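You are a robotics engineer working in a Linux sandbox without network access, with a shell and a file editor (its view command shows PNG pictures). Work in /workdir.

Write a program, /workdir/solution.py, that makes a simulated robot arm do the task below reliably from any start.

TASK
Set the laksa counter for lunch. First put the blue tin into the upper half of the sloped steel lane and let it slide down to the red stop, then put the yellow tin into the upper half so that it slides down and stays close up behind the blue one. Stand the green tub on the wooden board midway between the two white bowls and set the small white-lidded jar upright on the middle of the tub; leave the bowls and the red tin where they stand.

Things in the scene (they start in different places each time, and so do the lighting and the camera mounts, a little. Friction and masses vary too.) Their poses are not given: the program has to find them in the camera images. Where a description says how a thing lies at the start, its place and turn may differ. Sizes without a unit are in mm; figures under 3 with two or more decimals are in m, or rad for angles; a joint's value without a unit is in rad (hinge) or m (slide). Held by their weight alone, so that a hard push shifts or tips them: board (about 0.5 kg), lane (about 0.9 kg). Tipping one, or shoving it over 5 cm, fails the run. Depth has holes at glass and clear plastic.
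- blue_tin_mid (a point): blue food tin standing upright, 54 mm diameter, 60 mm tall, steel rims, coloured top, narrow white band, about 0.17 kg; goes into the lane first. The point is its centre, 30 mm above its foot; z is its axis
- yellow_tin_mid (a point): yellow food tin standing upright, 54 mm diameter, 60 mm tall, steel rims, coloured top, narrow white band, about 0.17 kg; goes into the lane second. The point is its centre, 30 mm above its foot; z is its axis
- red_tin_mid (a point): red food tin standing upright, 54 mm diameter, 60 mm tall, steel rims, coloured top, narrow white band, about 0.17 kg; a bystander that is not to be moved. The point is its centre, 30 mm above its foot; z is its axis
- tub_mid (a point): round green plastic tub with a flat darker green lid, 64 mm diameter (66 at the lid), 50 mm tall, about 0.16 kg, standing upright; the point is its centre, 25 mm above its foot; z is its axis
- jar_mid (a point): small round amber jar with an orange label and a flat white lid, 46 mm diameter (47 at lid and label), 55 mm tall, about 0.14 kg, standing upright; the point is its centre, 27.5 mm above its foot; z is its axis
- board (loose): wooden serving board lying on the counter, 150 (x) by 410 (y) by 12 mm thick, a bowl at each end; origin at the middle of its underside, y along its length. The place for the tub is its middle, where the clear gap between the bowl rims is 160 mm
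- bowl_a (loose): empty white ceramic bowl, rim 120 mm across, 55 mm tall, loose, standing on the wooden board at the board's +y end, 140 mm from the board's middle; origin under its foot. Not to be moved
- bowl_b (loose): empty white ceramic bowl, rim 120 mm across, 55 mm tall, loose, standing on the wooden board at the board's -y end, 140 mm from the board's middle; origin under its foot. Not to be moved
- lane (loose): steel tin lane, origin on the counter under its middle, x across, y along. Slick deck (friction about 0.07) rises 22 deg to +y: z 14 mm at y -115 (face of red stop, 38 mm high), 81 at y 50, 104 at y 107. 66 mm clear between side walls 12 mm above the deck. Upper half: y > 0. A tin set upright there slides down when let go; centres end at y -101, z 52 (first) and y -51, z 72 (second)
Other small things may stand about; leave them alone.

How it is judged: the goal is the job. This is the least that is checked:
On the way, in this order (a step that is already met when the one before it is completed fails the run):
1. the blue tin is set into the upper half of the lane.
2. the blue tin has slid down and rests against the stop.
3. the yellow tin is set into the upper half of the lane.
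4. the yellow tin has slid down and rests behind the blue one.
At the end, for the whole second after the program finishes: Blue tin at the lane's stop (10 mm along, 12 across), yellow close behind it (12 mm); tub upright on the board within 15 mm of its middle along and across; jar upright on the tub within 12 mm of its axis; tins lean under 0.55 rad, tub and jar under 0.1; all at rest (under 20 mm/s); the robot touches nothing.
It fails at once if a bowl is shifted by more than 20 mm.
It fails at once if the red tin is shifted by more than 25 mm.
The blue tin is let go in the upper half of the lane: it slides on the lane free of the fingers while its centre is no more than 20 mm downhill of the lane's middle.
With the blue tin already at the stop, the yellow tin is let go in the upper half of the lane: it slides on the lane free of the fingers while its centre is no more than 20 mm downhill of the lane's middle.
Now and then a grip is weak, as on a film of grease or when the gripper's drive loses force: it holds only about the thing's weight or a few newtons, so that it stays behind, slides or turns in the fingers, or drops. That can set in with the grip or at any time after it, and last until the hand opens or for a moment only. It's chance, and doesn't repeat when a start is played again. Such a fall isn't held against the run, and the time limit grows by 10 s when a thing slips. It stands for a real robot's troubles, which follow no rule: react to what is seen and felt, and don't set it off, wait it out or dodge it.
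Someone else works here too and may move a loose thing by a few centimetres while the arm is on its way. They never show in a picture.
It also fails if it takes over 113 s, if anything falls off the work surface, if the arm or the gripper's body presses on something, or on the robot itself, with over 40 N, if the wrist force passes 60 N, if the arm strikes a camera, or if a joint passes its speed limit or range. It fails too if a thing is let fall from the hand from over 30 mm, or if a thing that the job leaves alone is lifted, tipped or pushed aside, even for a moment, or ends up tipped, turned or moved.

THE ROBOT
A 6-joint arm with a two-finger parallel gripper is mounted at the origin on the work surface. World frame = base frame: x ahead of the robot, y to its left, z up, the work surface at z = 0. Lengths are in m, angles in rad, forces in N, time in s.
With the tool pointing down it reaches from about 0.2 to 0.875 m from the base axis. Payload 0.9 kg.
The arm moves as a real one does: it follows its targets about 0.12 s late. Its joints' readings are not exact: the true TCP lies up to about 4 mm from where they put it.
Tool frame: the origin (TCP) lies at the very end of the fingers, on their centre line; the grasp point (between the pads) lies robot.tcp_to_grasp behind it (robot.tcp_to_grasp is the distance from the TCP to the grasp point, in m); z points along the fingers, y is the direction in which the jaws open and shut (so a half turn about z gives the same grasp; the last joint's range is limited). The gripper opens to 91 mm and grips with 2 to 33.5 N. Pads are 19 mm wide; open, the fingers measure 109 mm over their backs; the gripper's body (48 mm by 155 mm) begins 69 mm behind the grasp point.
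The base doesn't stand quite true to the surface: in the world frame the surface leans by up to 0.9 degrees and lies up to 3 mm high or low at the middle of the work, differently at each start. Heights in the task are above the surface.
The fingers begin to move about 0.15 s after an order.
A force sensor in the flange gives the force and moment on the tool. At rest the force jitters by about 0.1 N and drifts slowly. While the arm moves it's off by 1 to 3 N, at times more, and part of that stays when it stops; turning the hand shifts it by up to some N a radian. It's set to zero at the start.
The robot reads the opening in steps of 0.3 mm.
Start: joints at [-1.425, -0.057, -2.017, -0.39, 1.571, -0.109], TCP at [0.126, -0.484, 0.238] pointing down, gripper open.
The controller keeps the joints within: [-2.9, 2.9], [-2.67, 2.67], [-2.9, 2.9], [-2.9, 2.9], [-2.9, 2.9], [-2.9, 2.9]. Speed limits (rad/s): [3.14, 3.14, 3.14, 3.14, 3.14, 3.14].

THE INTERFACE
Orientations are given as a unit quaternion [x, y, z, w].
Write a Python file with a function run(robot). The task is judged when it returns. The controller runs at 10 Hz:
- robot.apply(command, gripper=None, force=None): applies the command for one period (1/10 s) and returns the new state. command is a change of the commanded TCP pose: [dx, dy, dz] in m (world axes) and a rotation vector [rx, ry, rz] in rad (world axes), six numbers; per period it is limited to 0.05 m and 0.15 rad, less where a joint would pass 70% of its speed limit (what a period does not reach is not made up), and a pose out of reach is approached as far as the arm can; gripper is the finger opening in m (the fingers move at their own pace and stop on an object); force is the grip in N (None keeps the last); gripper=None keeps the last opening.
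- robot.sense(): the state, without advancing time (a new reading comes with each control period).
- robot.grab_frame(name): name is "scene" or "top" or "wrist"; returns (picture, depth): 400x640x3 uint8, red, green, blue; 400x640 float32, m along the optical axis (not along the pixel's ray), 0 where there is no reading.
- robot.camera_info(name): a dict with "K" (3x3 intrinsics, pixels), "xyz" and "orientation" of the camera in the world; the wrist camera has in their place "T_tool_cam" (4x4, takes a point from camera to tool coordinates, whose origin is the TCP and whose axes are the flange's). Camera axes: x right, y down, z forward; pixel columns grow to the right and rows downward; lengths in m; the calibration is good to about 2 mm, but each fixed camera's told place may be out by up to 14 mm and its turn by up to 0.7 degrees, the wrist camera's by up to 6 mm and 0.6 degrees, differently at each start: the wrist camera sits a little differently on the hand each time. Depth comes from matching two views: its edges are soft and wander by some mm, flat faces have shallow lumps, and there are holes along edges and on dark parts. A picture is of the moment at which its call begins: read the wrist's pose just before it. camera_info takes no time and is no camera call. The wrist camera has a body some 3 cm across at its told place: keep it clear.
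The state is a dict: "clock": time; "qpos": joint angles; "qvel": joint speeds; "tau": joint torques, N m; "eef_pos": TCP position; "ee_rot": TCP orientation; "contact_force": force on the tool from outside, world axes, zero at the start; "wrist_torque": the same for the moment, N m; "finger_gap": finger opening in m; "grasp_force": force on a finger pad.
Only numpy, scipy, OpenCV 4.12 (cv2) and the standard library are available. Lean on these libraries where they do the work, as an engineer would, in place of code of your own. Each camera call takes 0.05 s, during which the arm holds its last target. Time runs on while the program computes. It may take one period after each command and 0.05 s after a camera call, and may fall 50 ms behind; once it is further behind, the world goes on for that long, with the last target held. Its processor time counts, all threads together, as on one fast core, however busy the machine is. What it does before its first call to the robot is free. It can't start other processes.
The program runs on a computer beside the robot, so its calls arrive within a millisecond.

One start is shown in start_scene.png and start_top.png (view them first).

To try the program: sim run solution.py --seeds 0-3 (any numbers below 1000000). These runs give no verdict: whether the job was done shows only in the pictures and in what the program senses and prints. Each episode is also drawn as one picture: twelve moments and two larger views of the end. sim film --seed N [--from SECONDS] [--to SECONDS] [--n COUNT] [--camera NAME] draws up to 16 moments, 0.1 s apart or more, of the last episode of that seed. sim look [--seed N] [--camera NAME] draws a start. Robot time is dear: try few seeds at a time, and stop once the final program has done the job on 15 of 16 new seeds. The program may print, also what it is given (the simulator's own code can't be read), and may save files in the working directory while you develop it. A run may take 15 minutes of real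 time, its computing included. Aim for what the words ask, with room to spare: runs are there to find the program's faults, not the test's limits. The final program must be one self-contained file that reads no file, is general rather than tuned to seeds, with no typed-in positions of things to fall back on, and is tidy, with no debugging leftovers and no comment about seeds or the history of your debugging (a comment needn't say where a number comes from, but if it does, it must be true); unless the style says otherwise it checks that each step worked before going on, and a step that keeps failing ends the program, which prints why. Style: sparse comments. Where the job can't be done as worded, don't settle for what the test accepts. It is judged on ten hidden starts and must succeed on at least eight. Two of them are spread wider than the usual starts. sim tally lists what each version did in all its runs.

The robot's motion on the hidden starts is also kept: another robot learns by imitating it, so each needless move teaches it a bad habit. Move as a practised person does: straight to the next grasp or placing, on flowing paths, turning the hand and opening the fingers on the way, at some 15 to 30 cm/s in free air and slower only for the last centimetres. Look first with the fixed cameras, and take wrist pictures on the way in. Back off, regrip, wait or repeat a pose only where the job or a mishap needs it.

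View /workdir/start_scene.png

View /workdir/start_top.png

```bash
cd /workdir; ls -la; sim --help; sim run --help; sim look --help; sim film --help; nproc; python3 -c "import numpy, scipy, cv2; print(numpy.__version__, scipy.__version__, cv2.__version__)"; python3 -c "import matplotlib"
```

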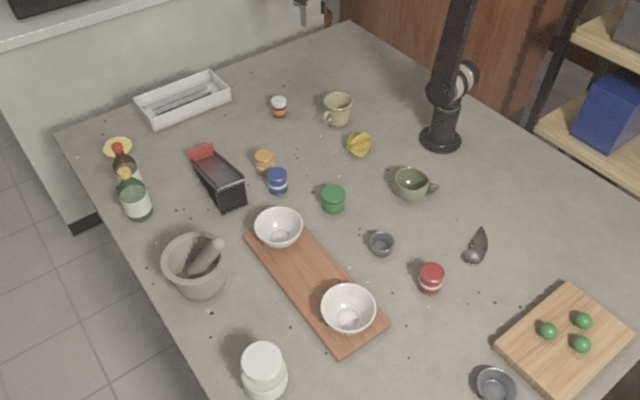

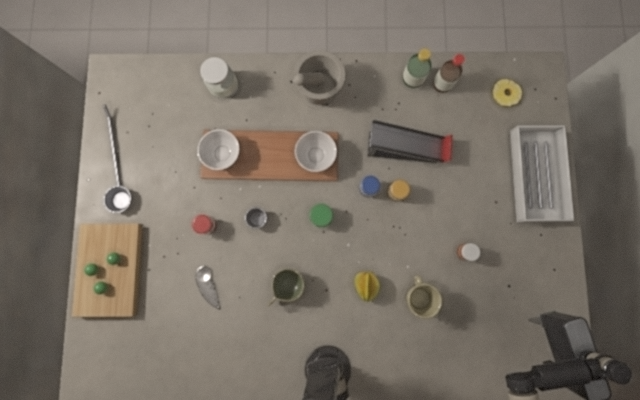

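```text
total 628
drwxr-xr-x  3 agent agent   4096 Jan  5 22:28 .
drwxr-xr-x 23 root  root    4096 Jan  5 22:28 ..
drwxr-xr-x  2 agent agent   4096 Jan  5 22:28 pics
-rw-r--r--  1 agent agent 324921 Jan  1  1970 start_scene.png
-rw-r--r--  1 agent agent 302907 Jan  1  1970 start_top.png
usage: sim [-h] {run,look,film,tally} ...

positional arguments:
  {run,look,film,tally}

options:
  -h, --help            show this help message and exit
usage: sim run [-h] [--seeds SEEDS] [--film] program

positional arguments:
  program

options:
  -h, --help     show this help message and exit
  --seeds SEEDS
  --film
usage: sim look [-h] [--seed SEED] [--camera CAMERA]

options:
  -h, --help       show this help message and exit
  --seed SEED
  --camera CAMERA
usage: sim film [-h] [--seed SEED] [--from START] [--to STOP] [--n N]
                [--camera CAMERA]

options:
  -h, --help       show this help message and exit
  --seed SEED
  --from START
  --to STOP
  --n N
  --camera CAMERA
4
2.3.5 1.16.1 4.12.0
Traceback (most recent call last):
  File "<string>", line 1, in <module>
    import matplotlib
ModuleNotFoundError: No module named 'matplotlib'
```

```bash
cd /workdir; mkdir -p data; cat > probe.py <<'E'
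import numpy as np, pickle, os, time, hashlib
def run(robot):
    d={'state':robot.sense(),'t2g':robot.tcp_to_grasp}
    for n in ('scene','top','wrist'):
        d[n]=(robot.grab_frame(n),robot.camera_info(n))
    d['top2']=robot.grab_frame('top')
    print([a for a in dir(robot) if not a.startswith('_')])
    print(d['state'],d['t2g'])
    for n in ('scene','top','wrist'): print(n,d[n][1])
    h=hashlib.md5(np.array(d['top'][1]['xyz']).tobytes()).hexdigest()[:6]
    print('ID',h)
    pickle.dump(d,open(f'data/start_{h}.pkl','wb'))
E
time sim run probe.py --seeds 0-1; ls data pics
```

```text
seed 0: ran (1.5 s)
  peaks (forces smoothed over 0.04 s; joint_speed as a share of its limit): {'wrist_N': 0.13, 'joint_speed': 0.0}
  printed:
    ['Unreachable', 'apply', 'camera_info', 'grab_frame', 'sense', 'tcp_to_grasp']
    {'clock': 0.0, 'qpos': array([-1.4238892 , -0.05488894, -2.0200122 , -0.38683812,  1.57310191,
           -0.10920584]), 'qvel': array([ 2.31483903e-04, -7.88211756e-05, -5.09054419e-04,  1.66945634e-04,
           -8.77147446e-04, -1.81172566e-04]), 'tau': array([ 8.86442663e-03, -8.27237996e+00,  9.40316950e+00, -2.00721986e+00,
           -7.17628967e-03,  1.47126394e-02]), 'eef_pos': array([ 0.12694889, -0.48215225,  0.23563233]), 'ee_rot': array([ 0.79161058, -0.61101337, -0.00189749, -0.00342767]), 'contact_force': array([0., 0., 0.]), 'wrist_torque': array([-6.50960696e-05, -9.15922496e-04,  5.54051043e-04]), 'grasp_force': 0.0, 'finger_gap': 0.09108} 0.0115
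    scene {'K': array([[502.19985614,   0.        , 316.34619975],
           [  0.        , 502.19985614, 196.64006109],
           [  0.        ,   0.        ,   1.        ]]), 'xyz': array([0.98007912, 0.71785356, 1.0639663 ]), 'orientation': array([ 0.2705615 ,  0.89691892, -0.33185967, -0.11046303])}
    top {'K': array([[402.75648675,   0.        , 327.13172151],
           [  0.        , 402.75648675, 192.05268389],
           [  0.        ,   0.        ,   1.        ]]), 'xyz': array([ 0.32329061, -0.02788548,  1.1840404 ]), 'orientation': array([-0.7002152 ,  0.70976922, -0.05224016,  0.05654461])}
    wrist {'K': array([[417.19045528,   0.        , 320.0953811 ],
           [  0.        , 417.19045528, 197.58795769],
           [  0.        ,   0.        ,   1.        ]]), 'T_tool_cam': array([[-1.40489913e-04, -9.51863622e-01, -3.06521819e-01,
             8.32242709e-02],
           [ 9.99998650e-01,  3.68165713e-04, -1.60162586e-03,
            -1.36458693e-02],
           [ 1.63738021e-03, -3.06521630e-01,  9.51862285e-01,
            -1.49976126e-01],
           [ 0.00000000e+00,  0.00000000e+00,  0.00000000e+00,
             1.00000000e+00]])}
    ID 1e5fc7
seed 1: ran (1.5 s)
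  peaks (forces smoothed over 0.04 s; joint_speed as a share of its limit): {'wrist_N': 0.14, 'joint_speed': 0.0}
  printed:
    ['Unreachable', 'apply', 'camera_info', 'grab_frame', 'sense', 'tcp_to_grasp']
    {'clock': 0.0, 'qpos': array([-1.42654602, -0.05488751, -2.020021  , -0.38683903,  1.56768894,
           -0.10896598]), 'qvel': array([ 1.63087749e-05,  1.71113444e-04, -3.73967805e-04,  7.33521894e-04,
            9.80599888e-04,  4.50005138e-04]), 'tau': array([ 0.15785219, -8.38682144,  9.39650824, -1.99726827,  0.08004994,
            0.03421353]), 'eef_pos': array([ 0.12449518, -0.48265505,  0.23562768]), 'ee_rot': array([ 0.79073057, -0.61215088, -0.0037764 , -0.00148598]), 'contact_force': array([0., 0., 0.]), 'wrist_torque': array([0.01061606, 0.00707697, 0.00400025]), 'grasp_force': 0.0, 'finger_gap': 0.09108} 0.0115
    scene {'K': array([[502.19985614,   0.        , 316.34619975],
           [  0.        , 502.19985614, 196.64006109],
           [  0.        ,   0.        ,   1.        ]]), 'xyz': array([0.99853522, 0.70845947, 1.00227074]), 'orientation': array([ 0.27767618,  0.89202858, -0.33786838, -0.11413111])}
    top {'K': array([[402.75648675,   0.        , 327.13172151],
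           [  0.        , 402.75648675, 192.05268389],
           [  0.        ,   0.        ,   1.        ]]), 'xyz': array([ 0.31045814, -0.00342298,  1.19829626]), 'orientation': array([-0.69785903,  0.71223055, -0.05106743,  0.05579012])}
    wrist {'K': array([[417.19045528,   0.        , 320.0953811 ],
           [  0.        , 417.19045528, 197.58795769],
           [  0.        ,   0.        ,   1.        ]]), 'T_tool_cam': array([[-1.40489913e-04, -9.51863622e-01, -3.06521819e-01,
             8.32240782e-02],
           [ 9.99998650e-01,  3.68165713e-04, -1.60162586e-03,
            -1.36457686e-02],
           [ 1.63738021e-03, -3.06521630e-01,  9.51862285e-01,
            -1.49973108e-01],
           [ 0.00000000e+00,  0.00000000e+00,  0.00000000e+00,
             1.00000000e+00]])}
    ID c7ab93
2 run
data:
start_1e5fc7.pkl
start_c7ab93.pkl

pics:

real	0m4.056s
user	0m0.020s
sys	0m0.012s
```

```bash
cd /workdir; sed -i '/print(\[a/d; /print(d\[/d; /print(n,d/d' probe.py; sim run probe.py --seeds 0-23 > probe.log; python3 - <<'E'
import re,os,pickle,cv2,numpy as np
t=open('probe.log').read()
for s,h in re.findall(r'seed (\d+):.*?ID (\w+)',t,flags=re.S):
    os.rename(f'data/start_{h}.pkl',f'data/s{s}.pkl')
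for k in range(4):
    ims=[pickle.load(open(f'data/s{s}.pkl','rb'))['top'][0][0][...,::-1] for s in range(6*k,6*k+6)]
    ims=[cv2.resize(i,None,fx=1.4,fy=1.4,interpolation=cv2.INTER_CUBIC) for i in ims]
    cv2.imwrite(f'pics/tops{k}.png',np.vstack([np.hstack(ims[i:i+2]) for i in (0,2,4)]))
E
tail -5 probe.log; ls pics; sim tally
```

View /workdir/pics/tops0.png

View /workdir/pics/tops1.png

View /workdir/pics/tops2.png

View /workdir/pics/tops3.png

```text
seed 23: ran (1.5 s)
  peaks (forces smoothed over 0.04 s; joint_speed as a share of its limit): {'wrist_N': 0.14, 'joint_speed': 0.0}
  printed:
    ID 1192c4
24 run
tops0.png
tops1.png
tops2.png
tops3.png
version 1, probe.py: 2 runs, on seeds 0-1; peak wrist force 0 N, highest fall 0 mm, largest shift of a thing to be left alone 0 mm
version 2, probe.py: 24 runs, on seeds 0-23; peak wrist force 0 N, highest fall 0 mm, largest shift of a thing to be left alone 0 mm
The program as it stands hasn't run.
```

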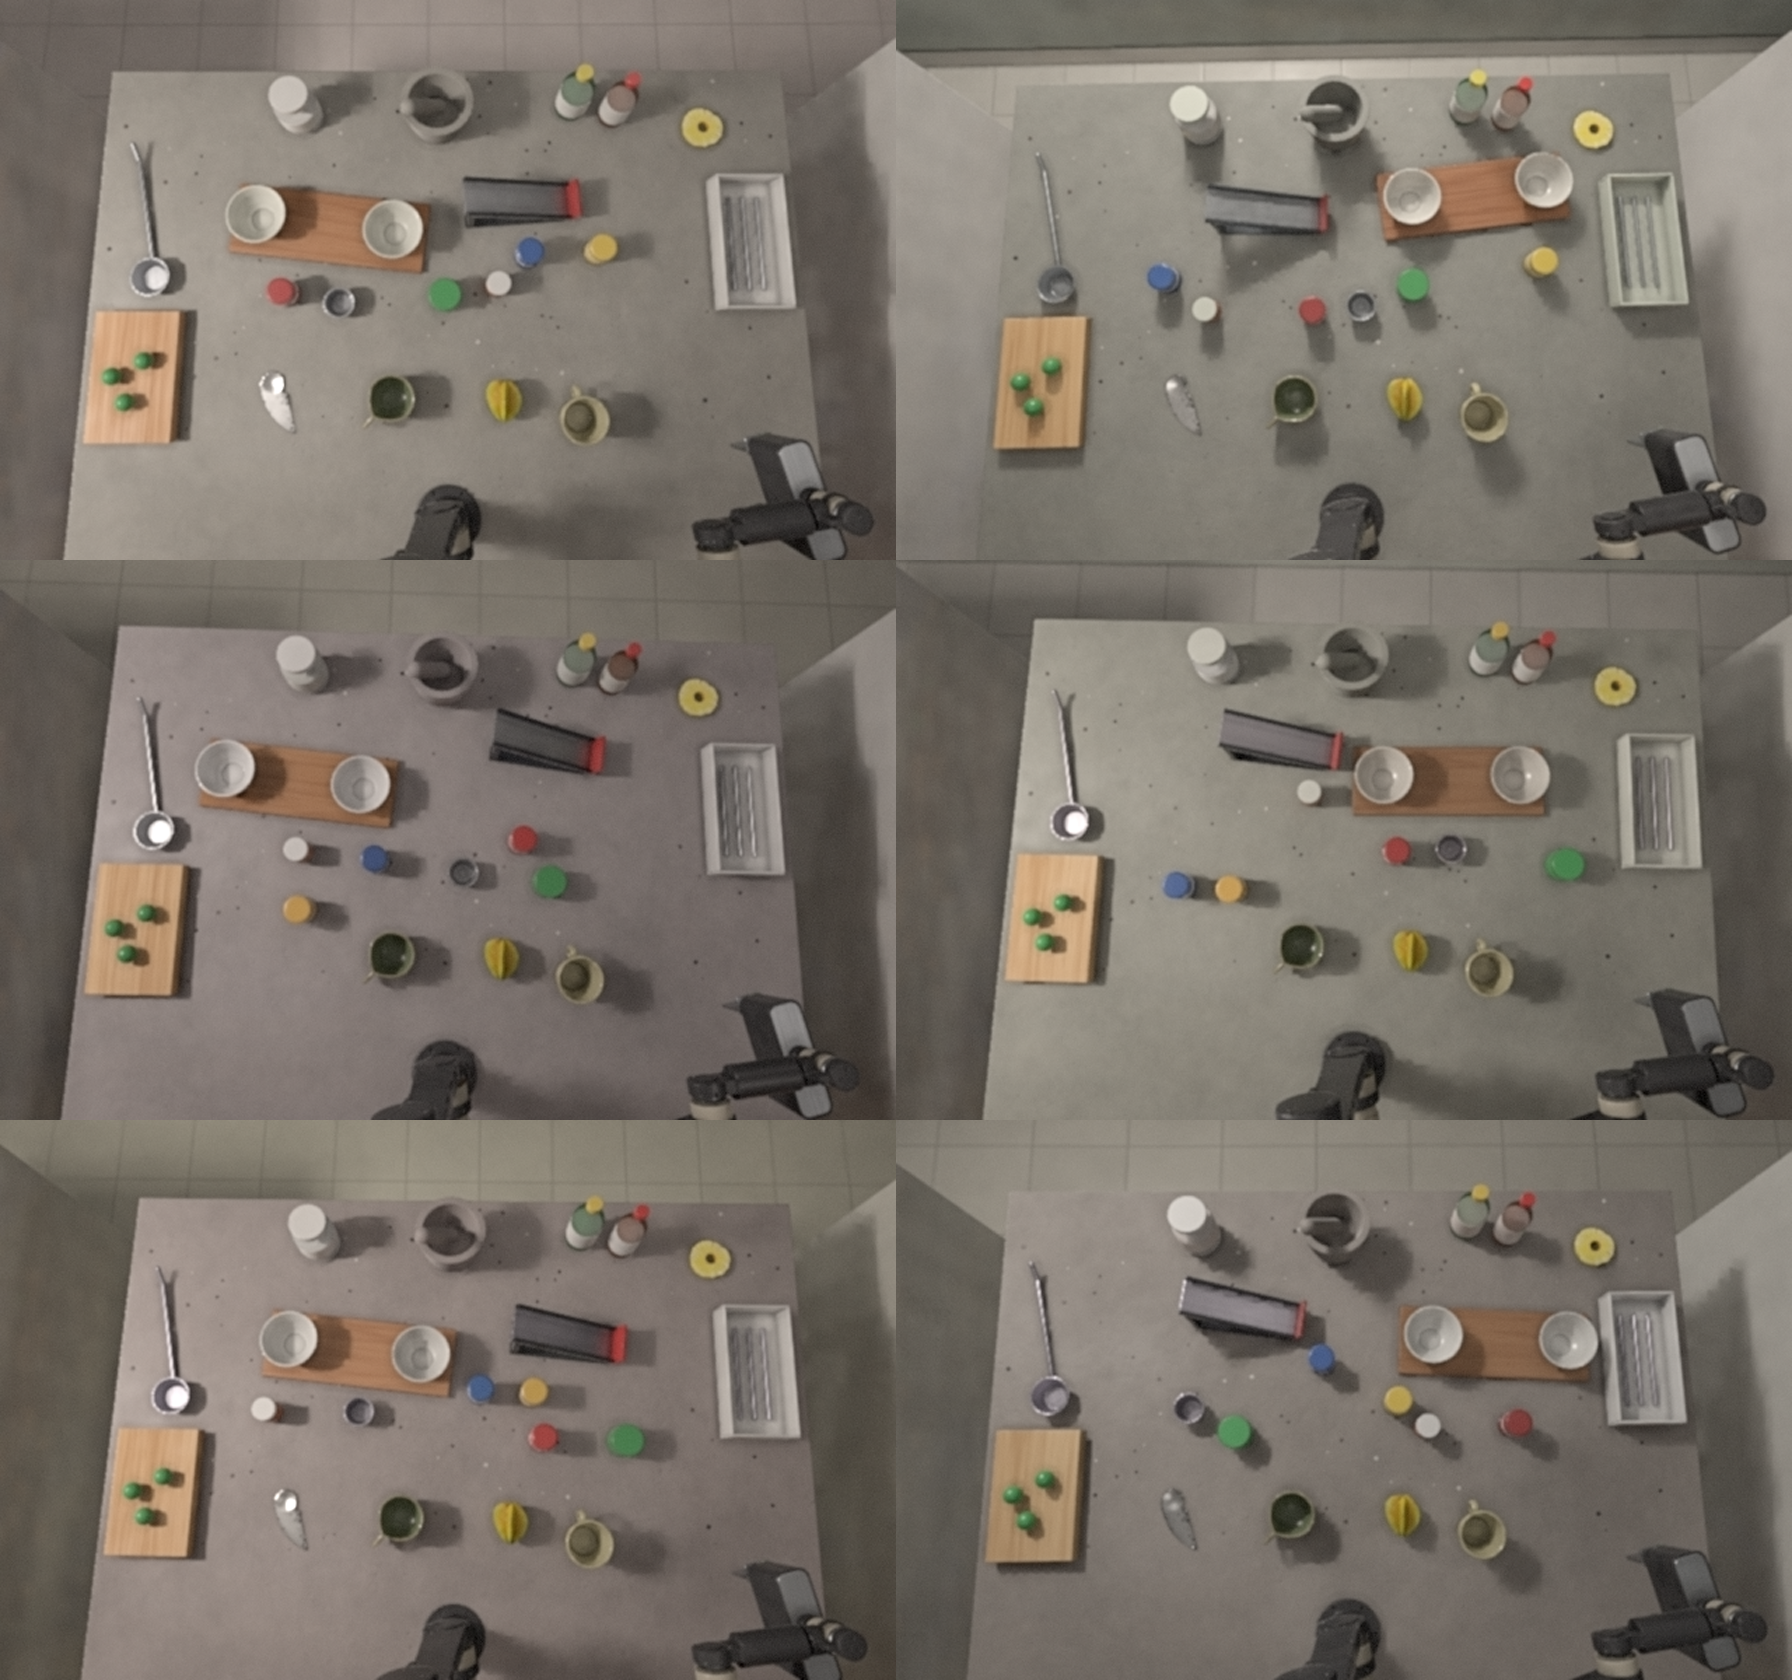

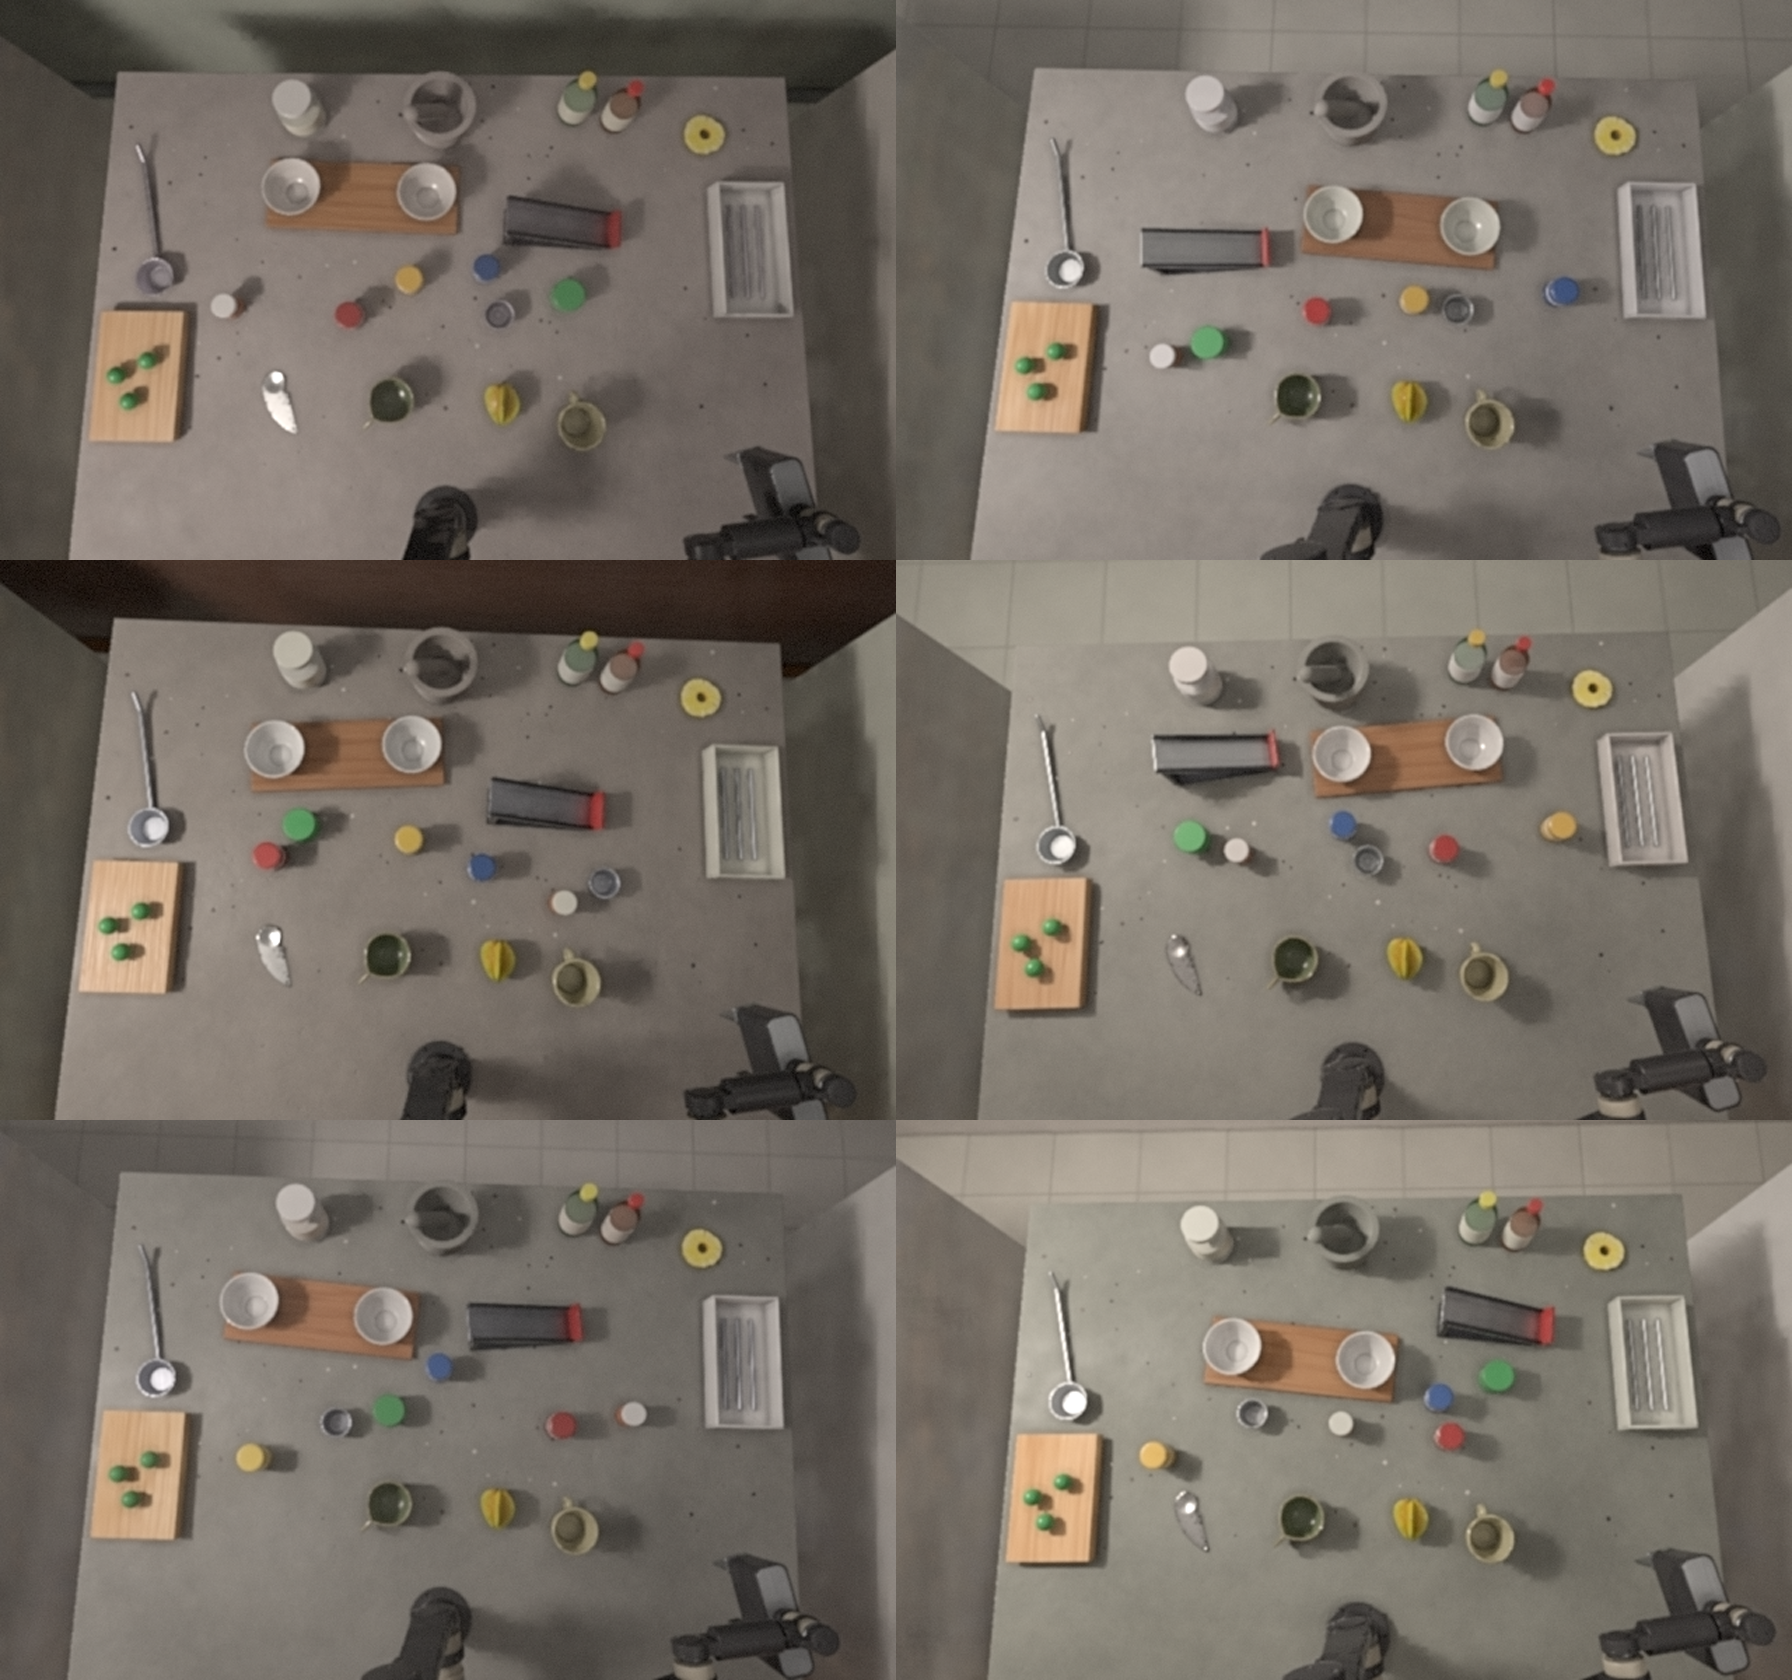

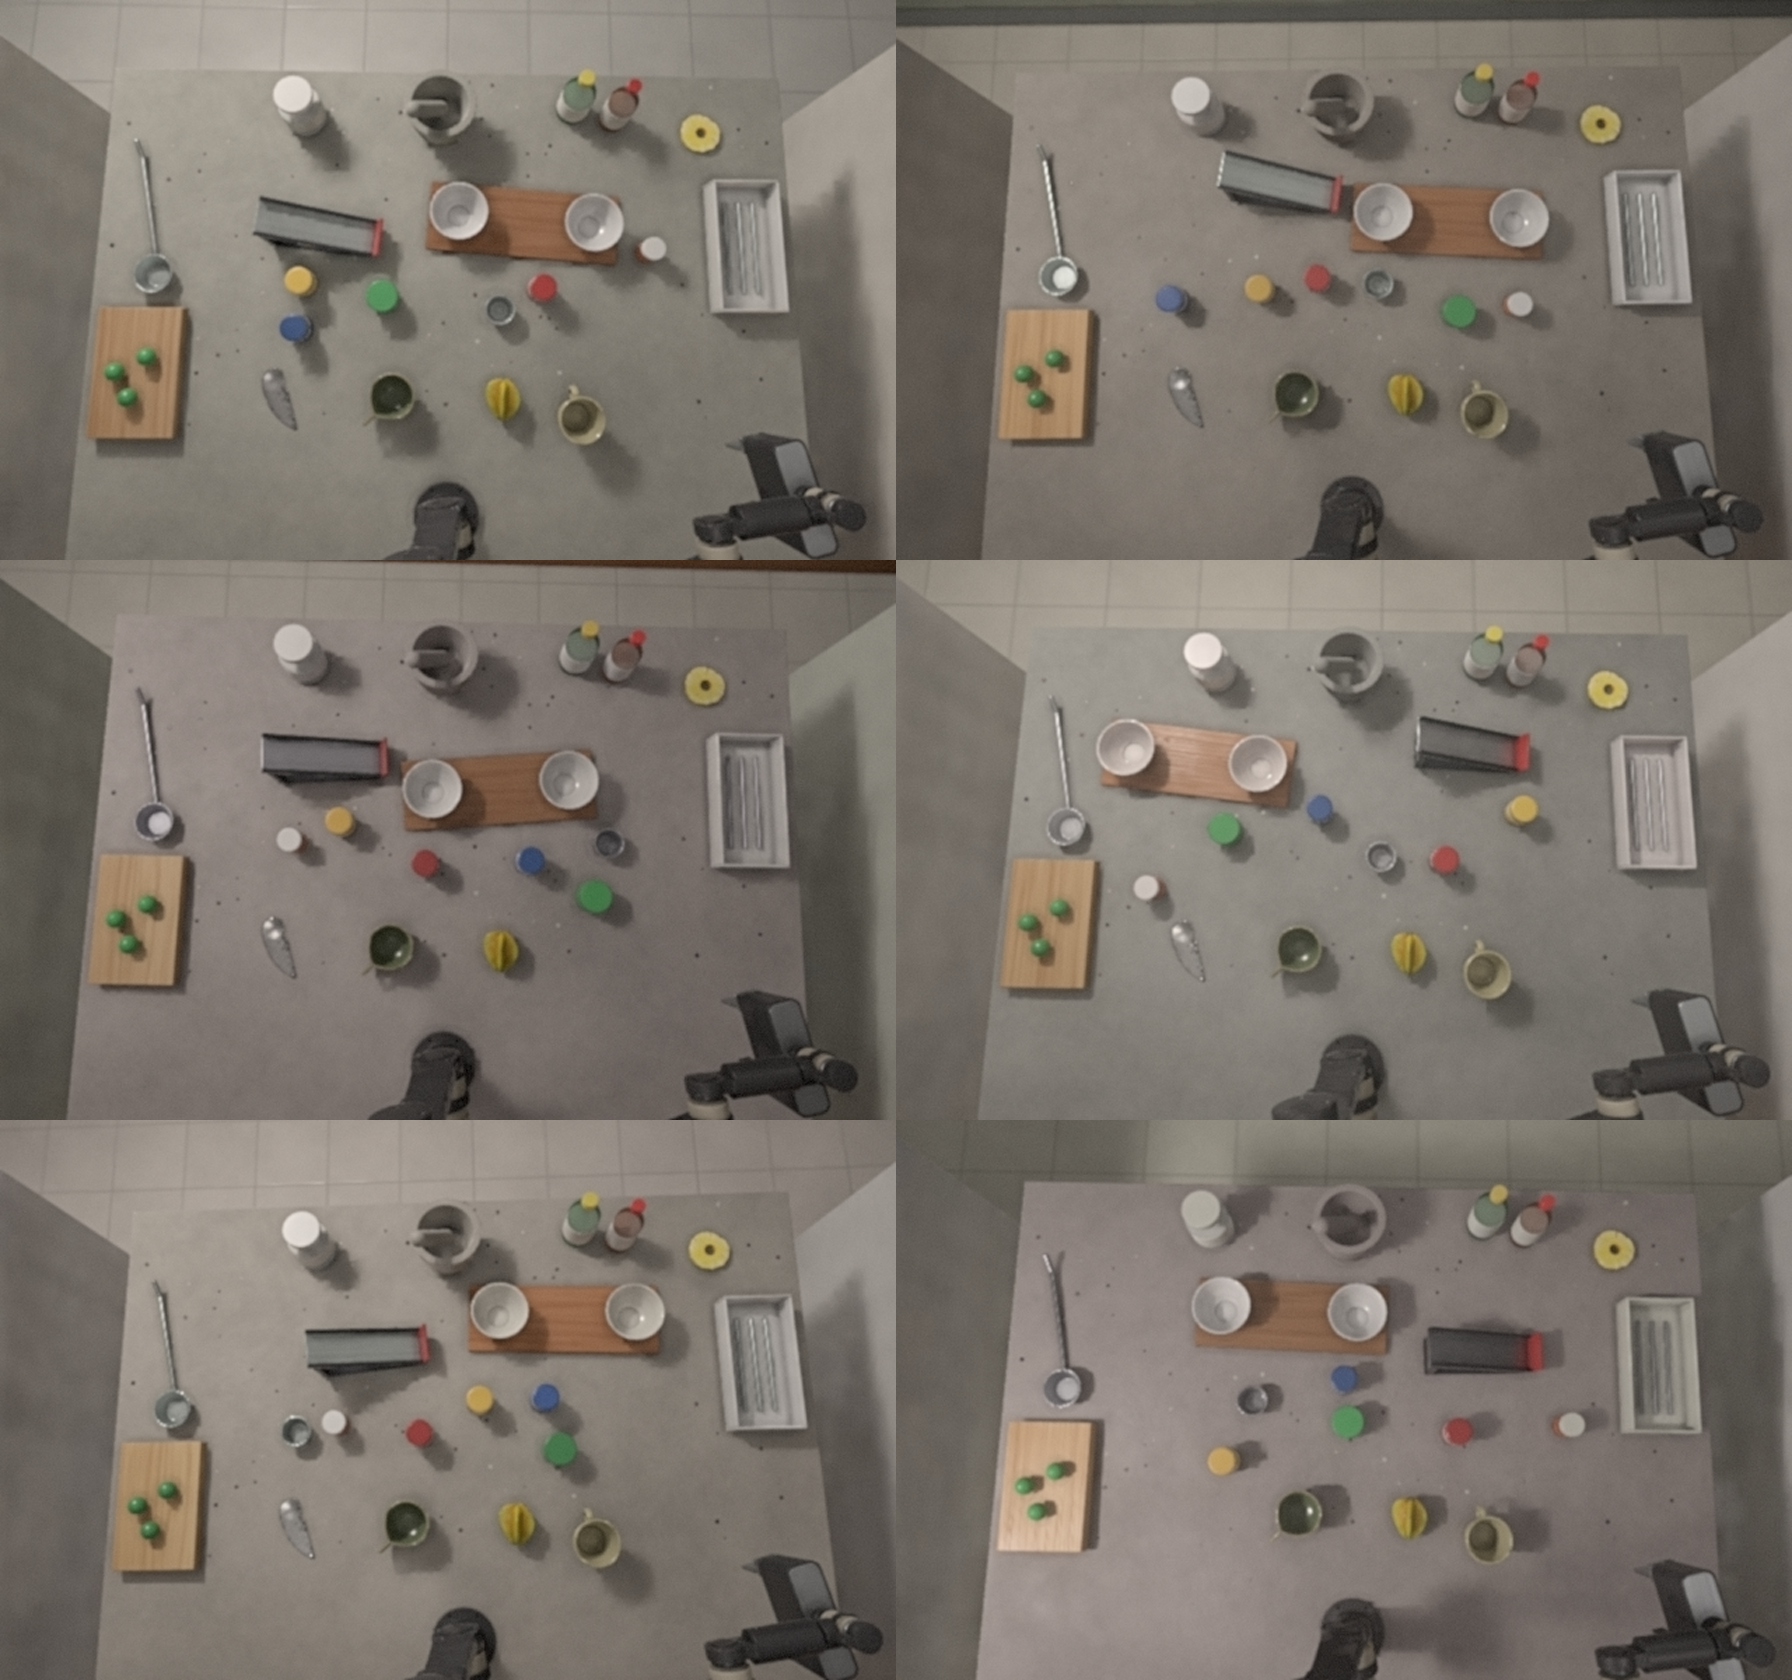

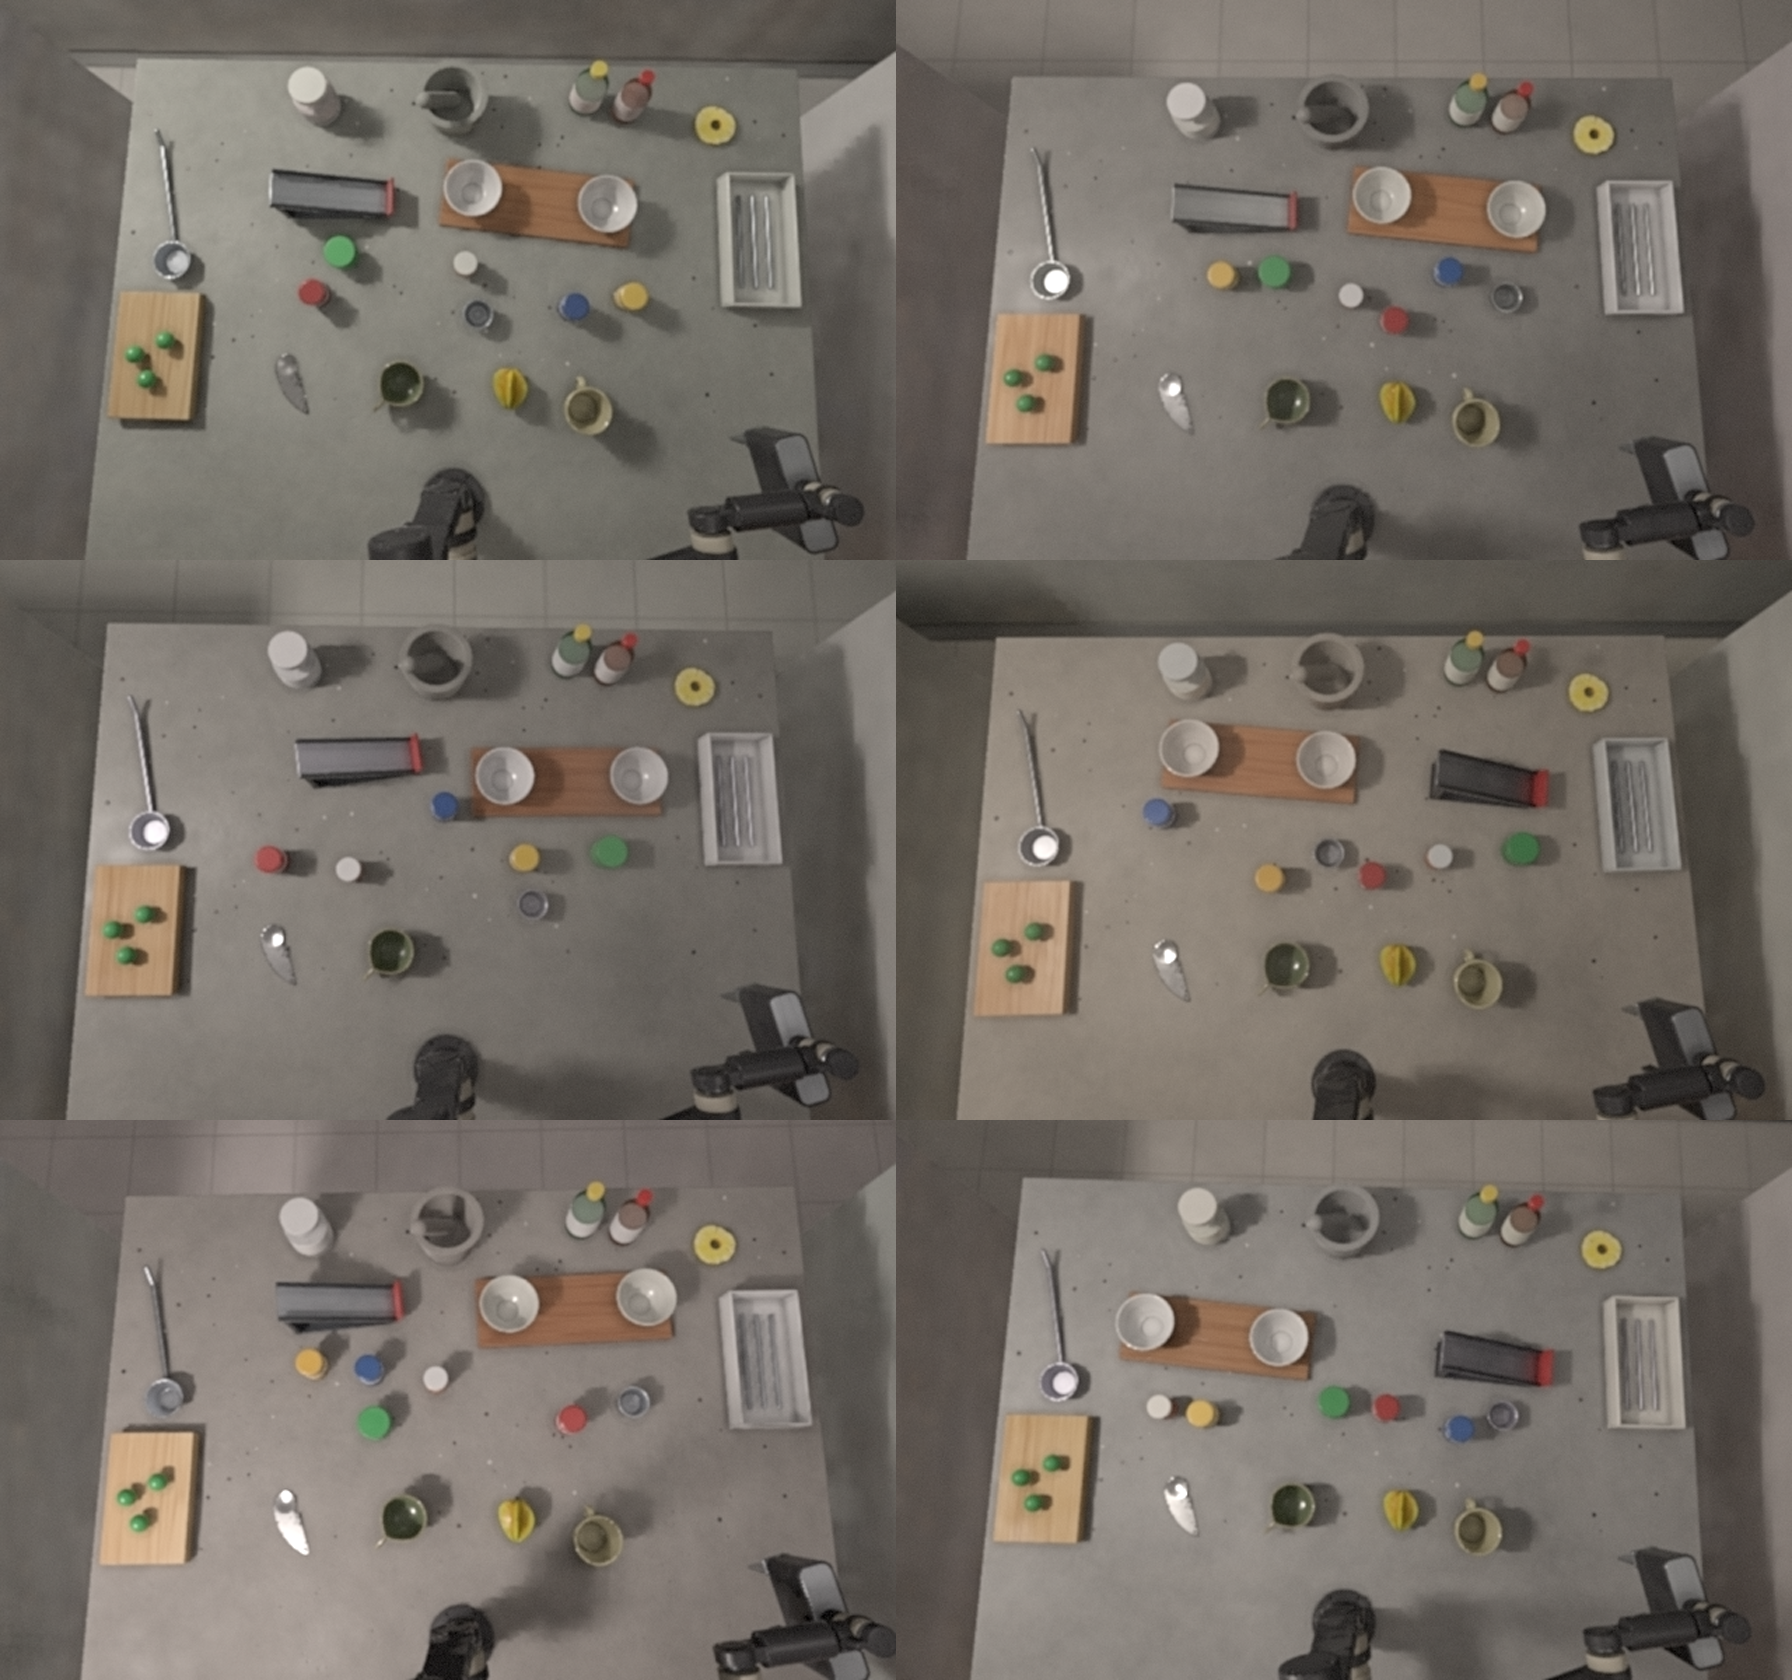

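```bash
cd /workdir; cat > util.py <<'E'
import numpy as np, cv2, pickle
from scipy.spatial.transform import Rotation as R
def cloud(dep,K,Rm,t):
    v,u=np.mgrid[:400,:640]
    p=np.stack([(u-K[0,2])/K[0,0]*dep,(v-K[1,2])/K[1,1]*dep,dep],-1)
    return p@Rm.T+t
def hcol(z,dep,lo=-0.02,hi=0.13):
    c=cv2.applyColorMap(np.clip((z-lo)/(hi-lo)*255,0,255).astype(np.uint8),cv2.COLORMAP_TURBO); c[dep==0]=0; return c
E
python3 - <<'E'
from util import *
d=pickle.load(open('data/s17.pkl','rb'))
out=[]
for n in ('top','scene','wrist'):
    (im,dep),ci=d[n]
    if n=='wrist':
        Rt=R.from_quat(d['state']['ee_rot']).as_matrix(); T=ci['T_tool_cam']; Rm=Rt@T[:3,:3]; t=Rt@T[:3,3]+d['state']['eef_pos']
    else: Rm=R.from_quat(ci['orientation']).as_matrix(); t=ci['xyz']
    P=cloud(dep,ci['K'],Rm,t)
    m=(dep>0)&(abs(P[...,2])<0.03)
    for i in range(5):
        A=np.c_[P[m][:,:2],np.ones(m.sum())]; c=np.linalg.lstsq(A,P[m][:,2],rcond=None)[0]
        r=P[...,2]-P[...,:2]@c[:2]-c[2]; m=(dep>0)&(abs(r)<0.008)
    print(n,c,r[m].std())
    out.append(np.hstack([im[...,::-1],hcol(r,dep),hcol(r,dep,-.01,.01)]))
cv2.imwrite('pics/d.png',np.vstack(out))
print(np.std((d['top'][0][1]-d['top2'][1])[(d['top'][0][1]>0)&(d['top2'][1]>0)&(abs(d['top'][0][1]-d['top2'][1])<.02)]))
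E
```

View /workdir/pics/d.png

```text
top [-0.0027866   0.01562701  0.00946952] 0.0029999608898490337
scene [ 0.00664994  0.01124632 -0.00043285] 0.0032854402374829445
wrist [0.0021204  0.00851332 0.00231747] 0.0009057368915534902
0.0050940993
```

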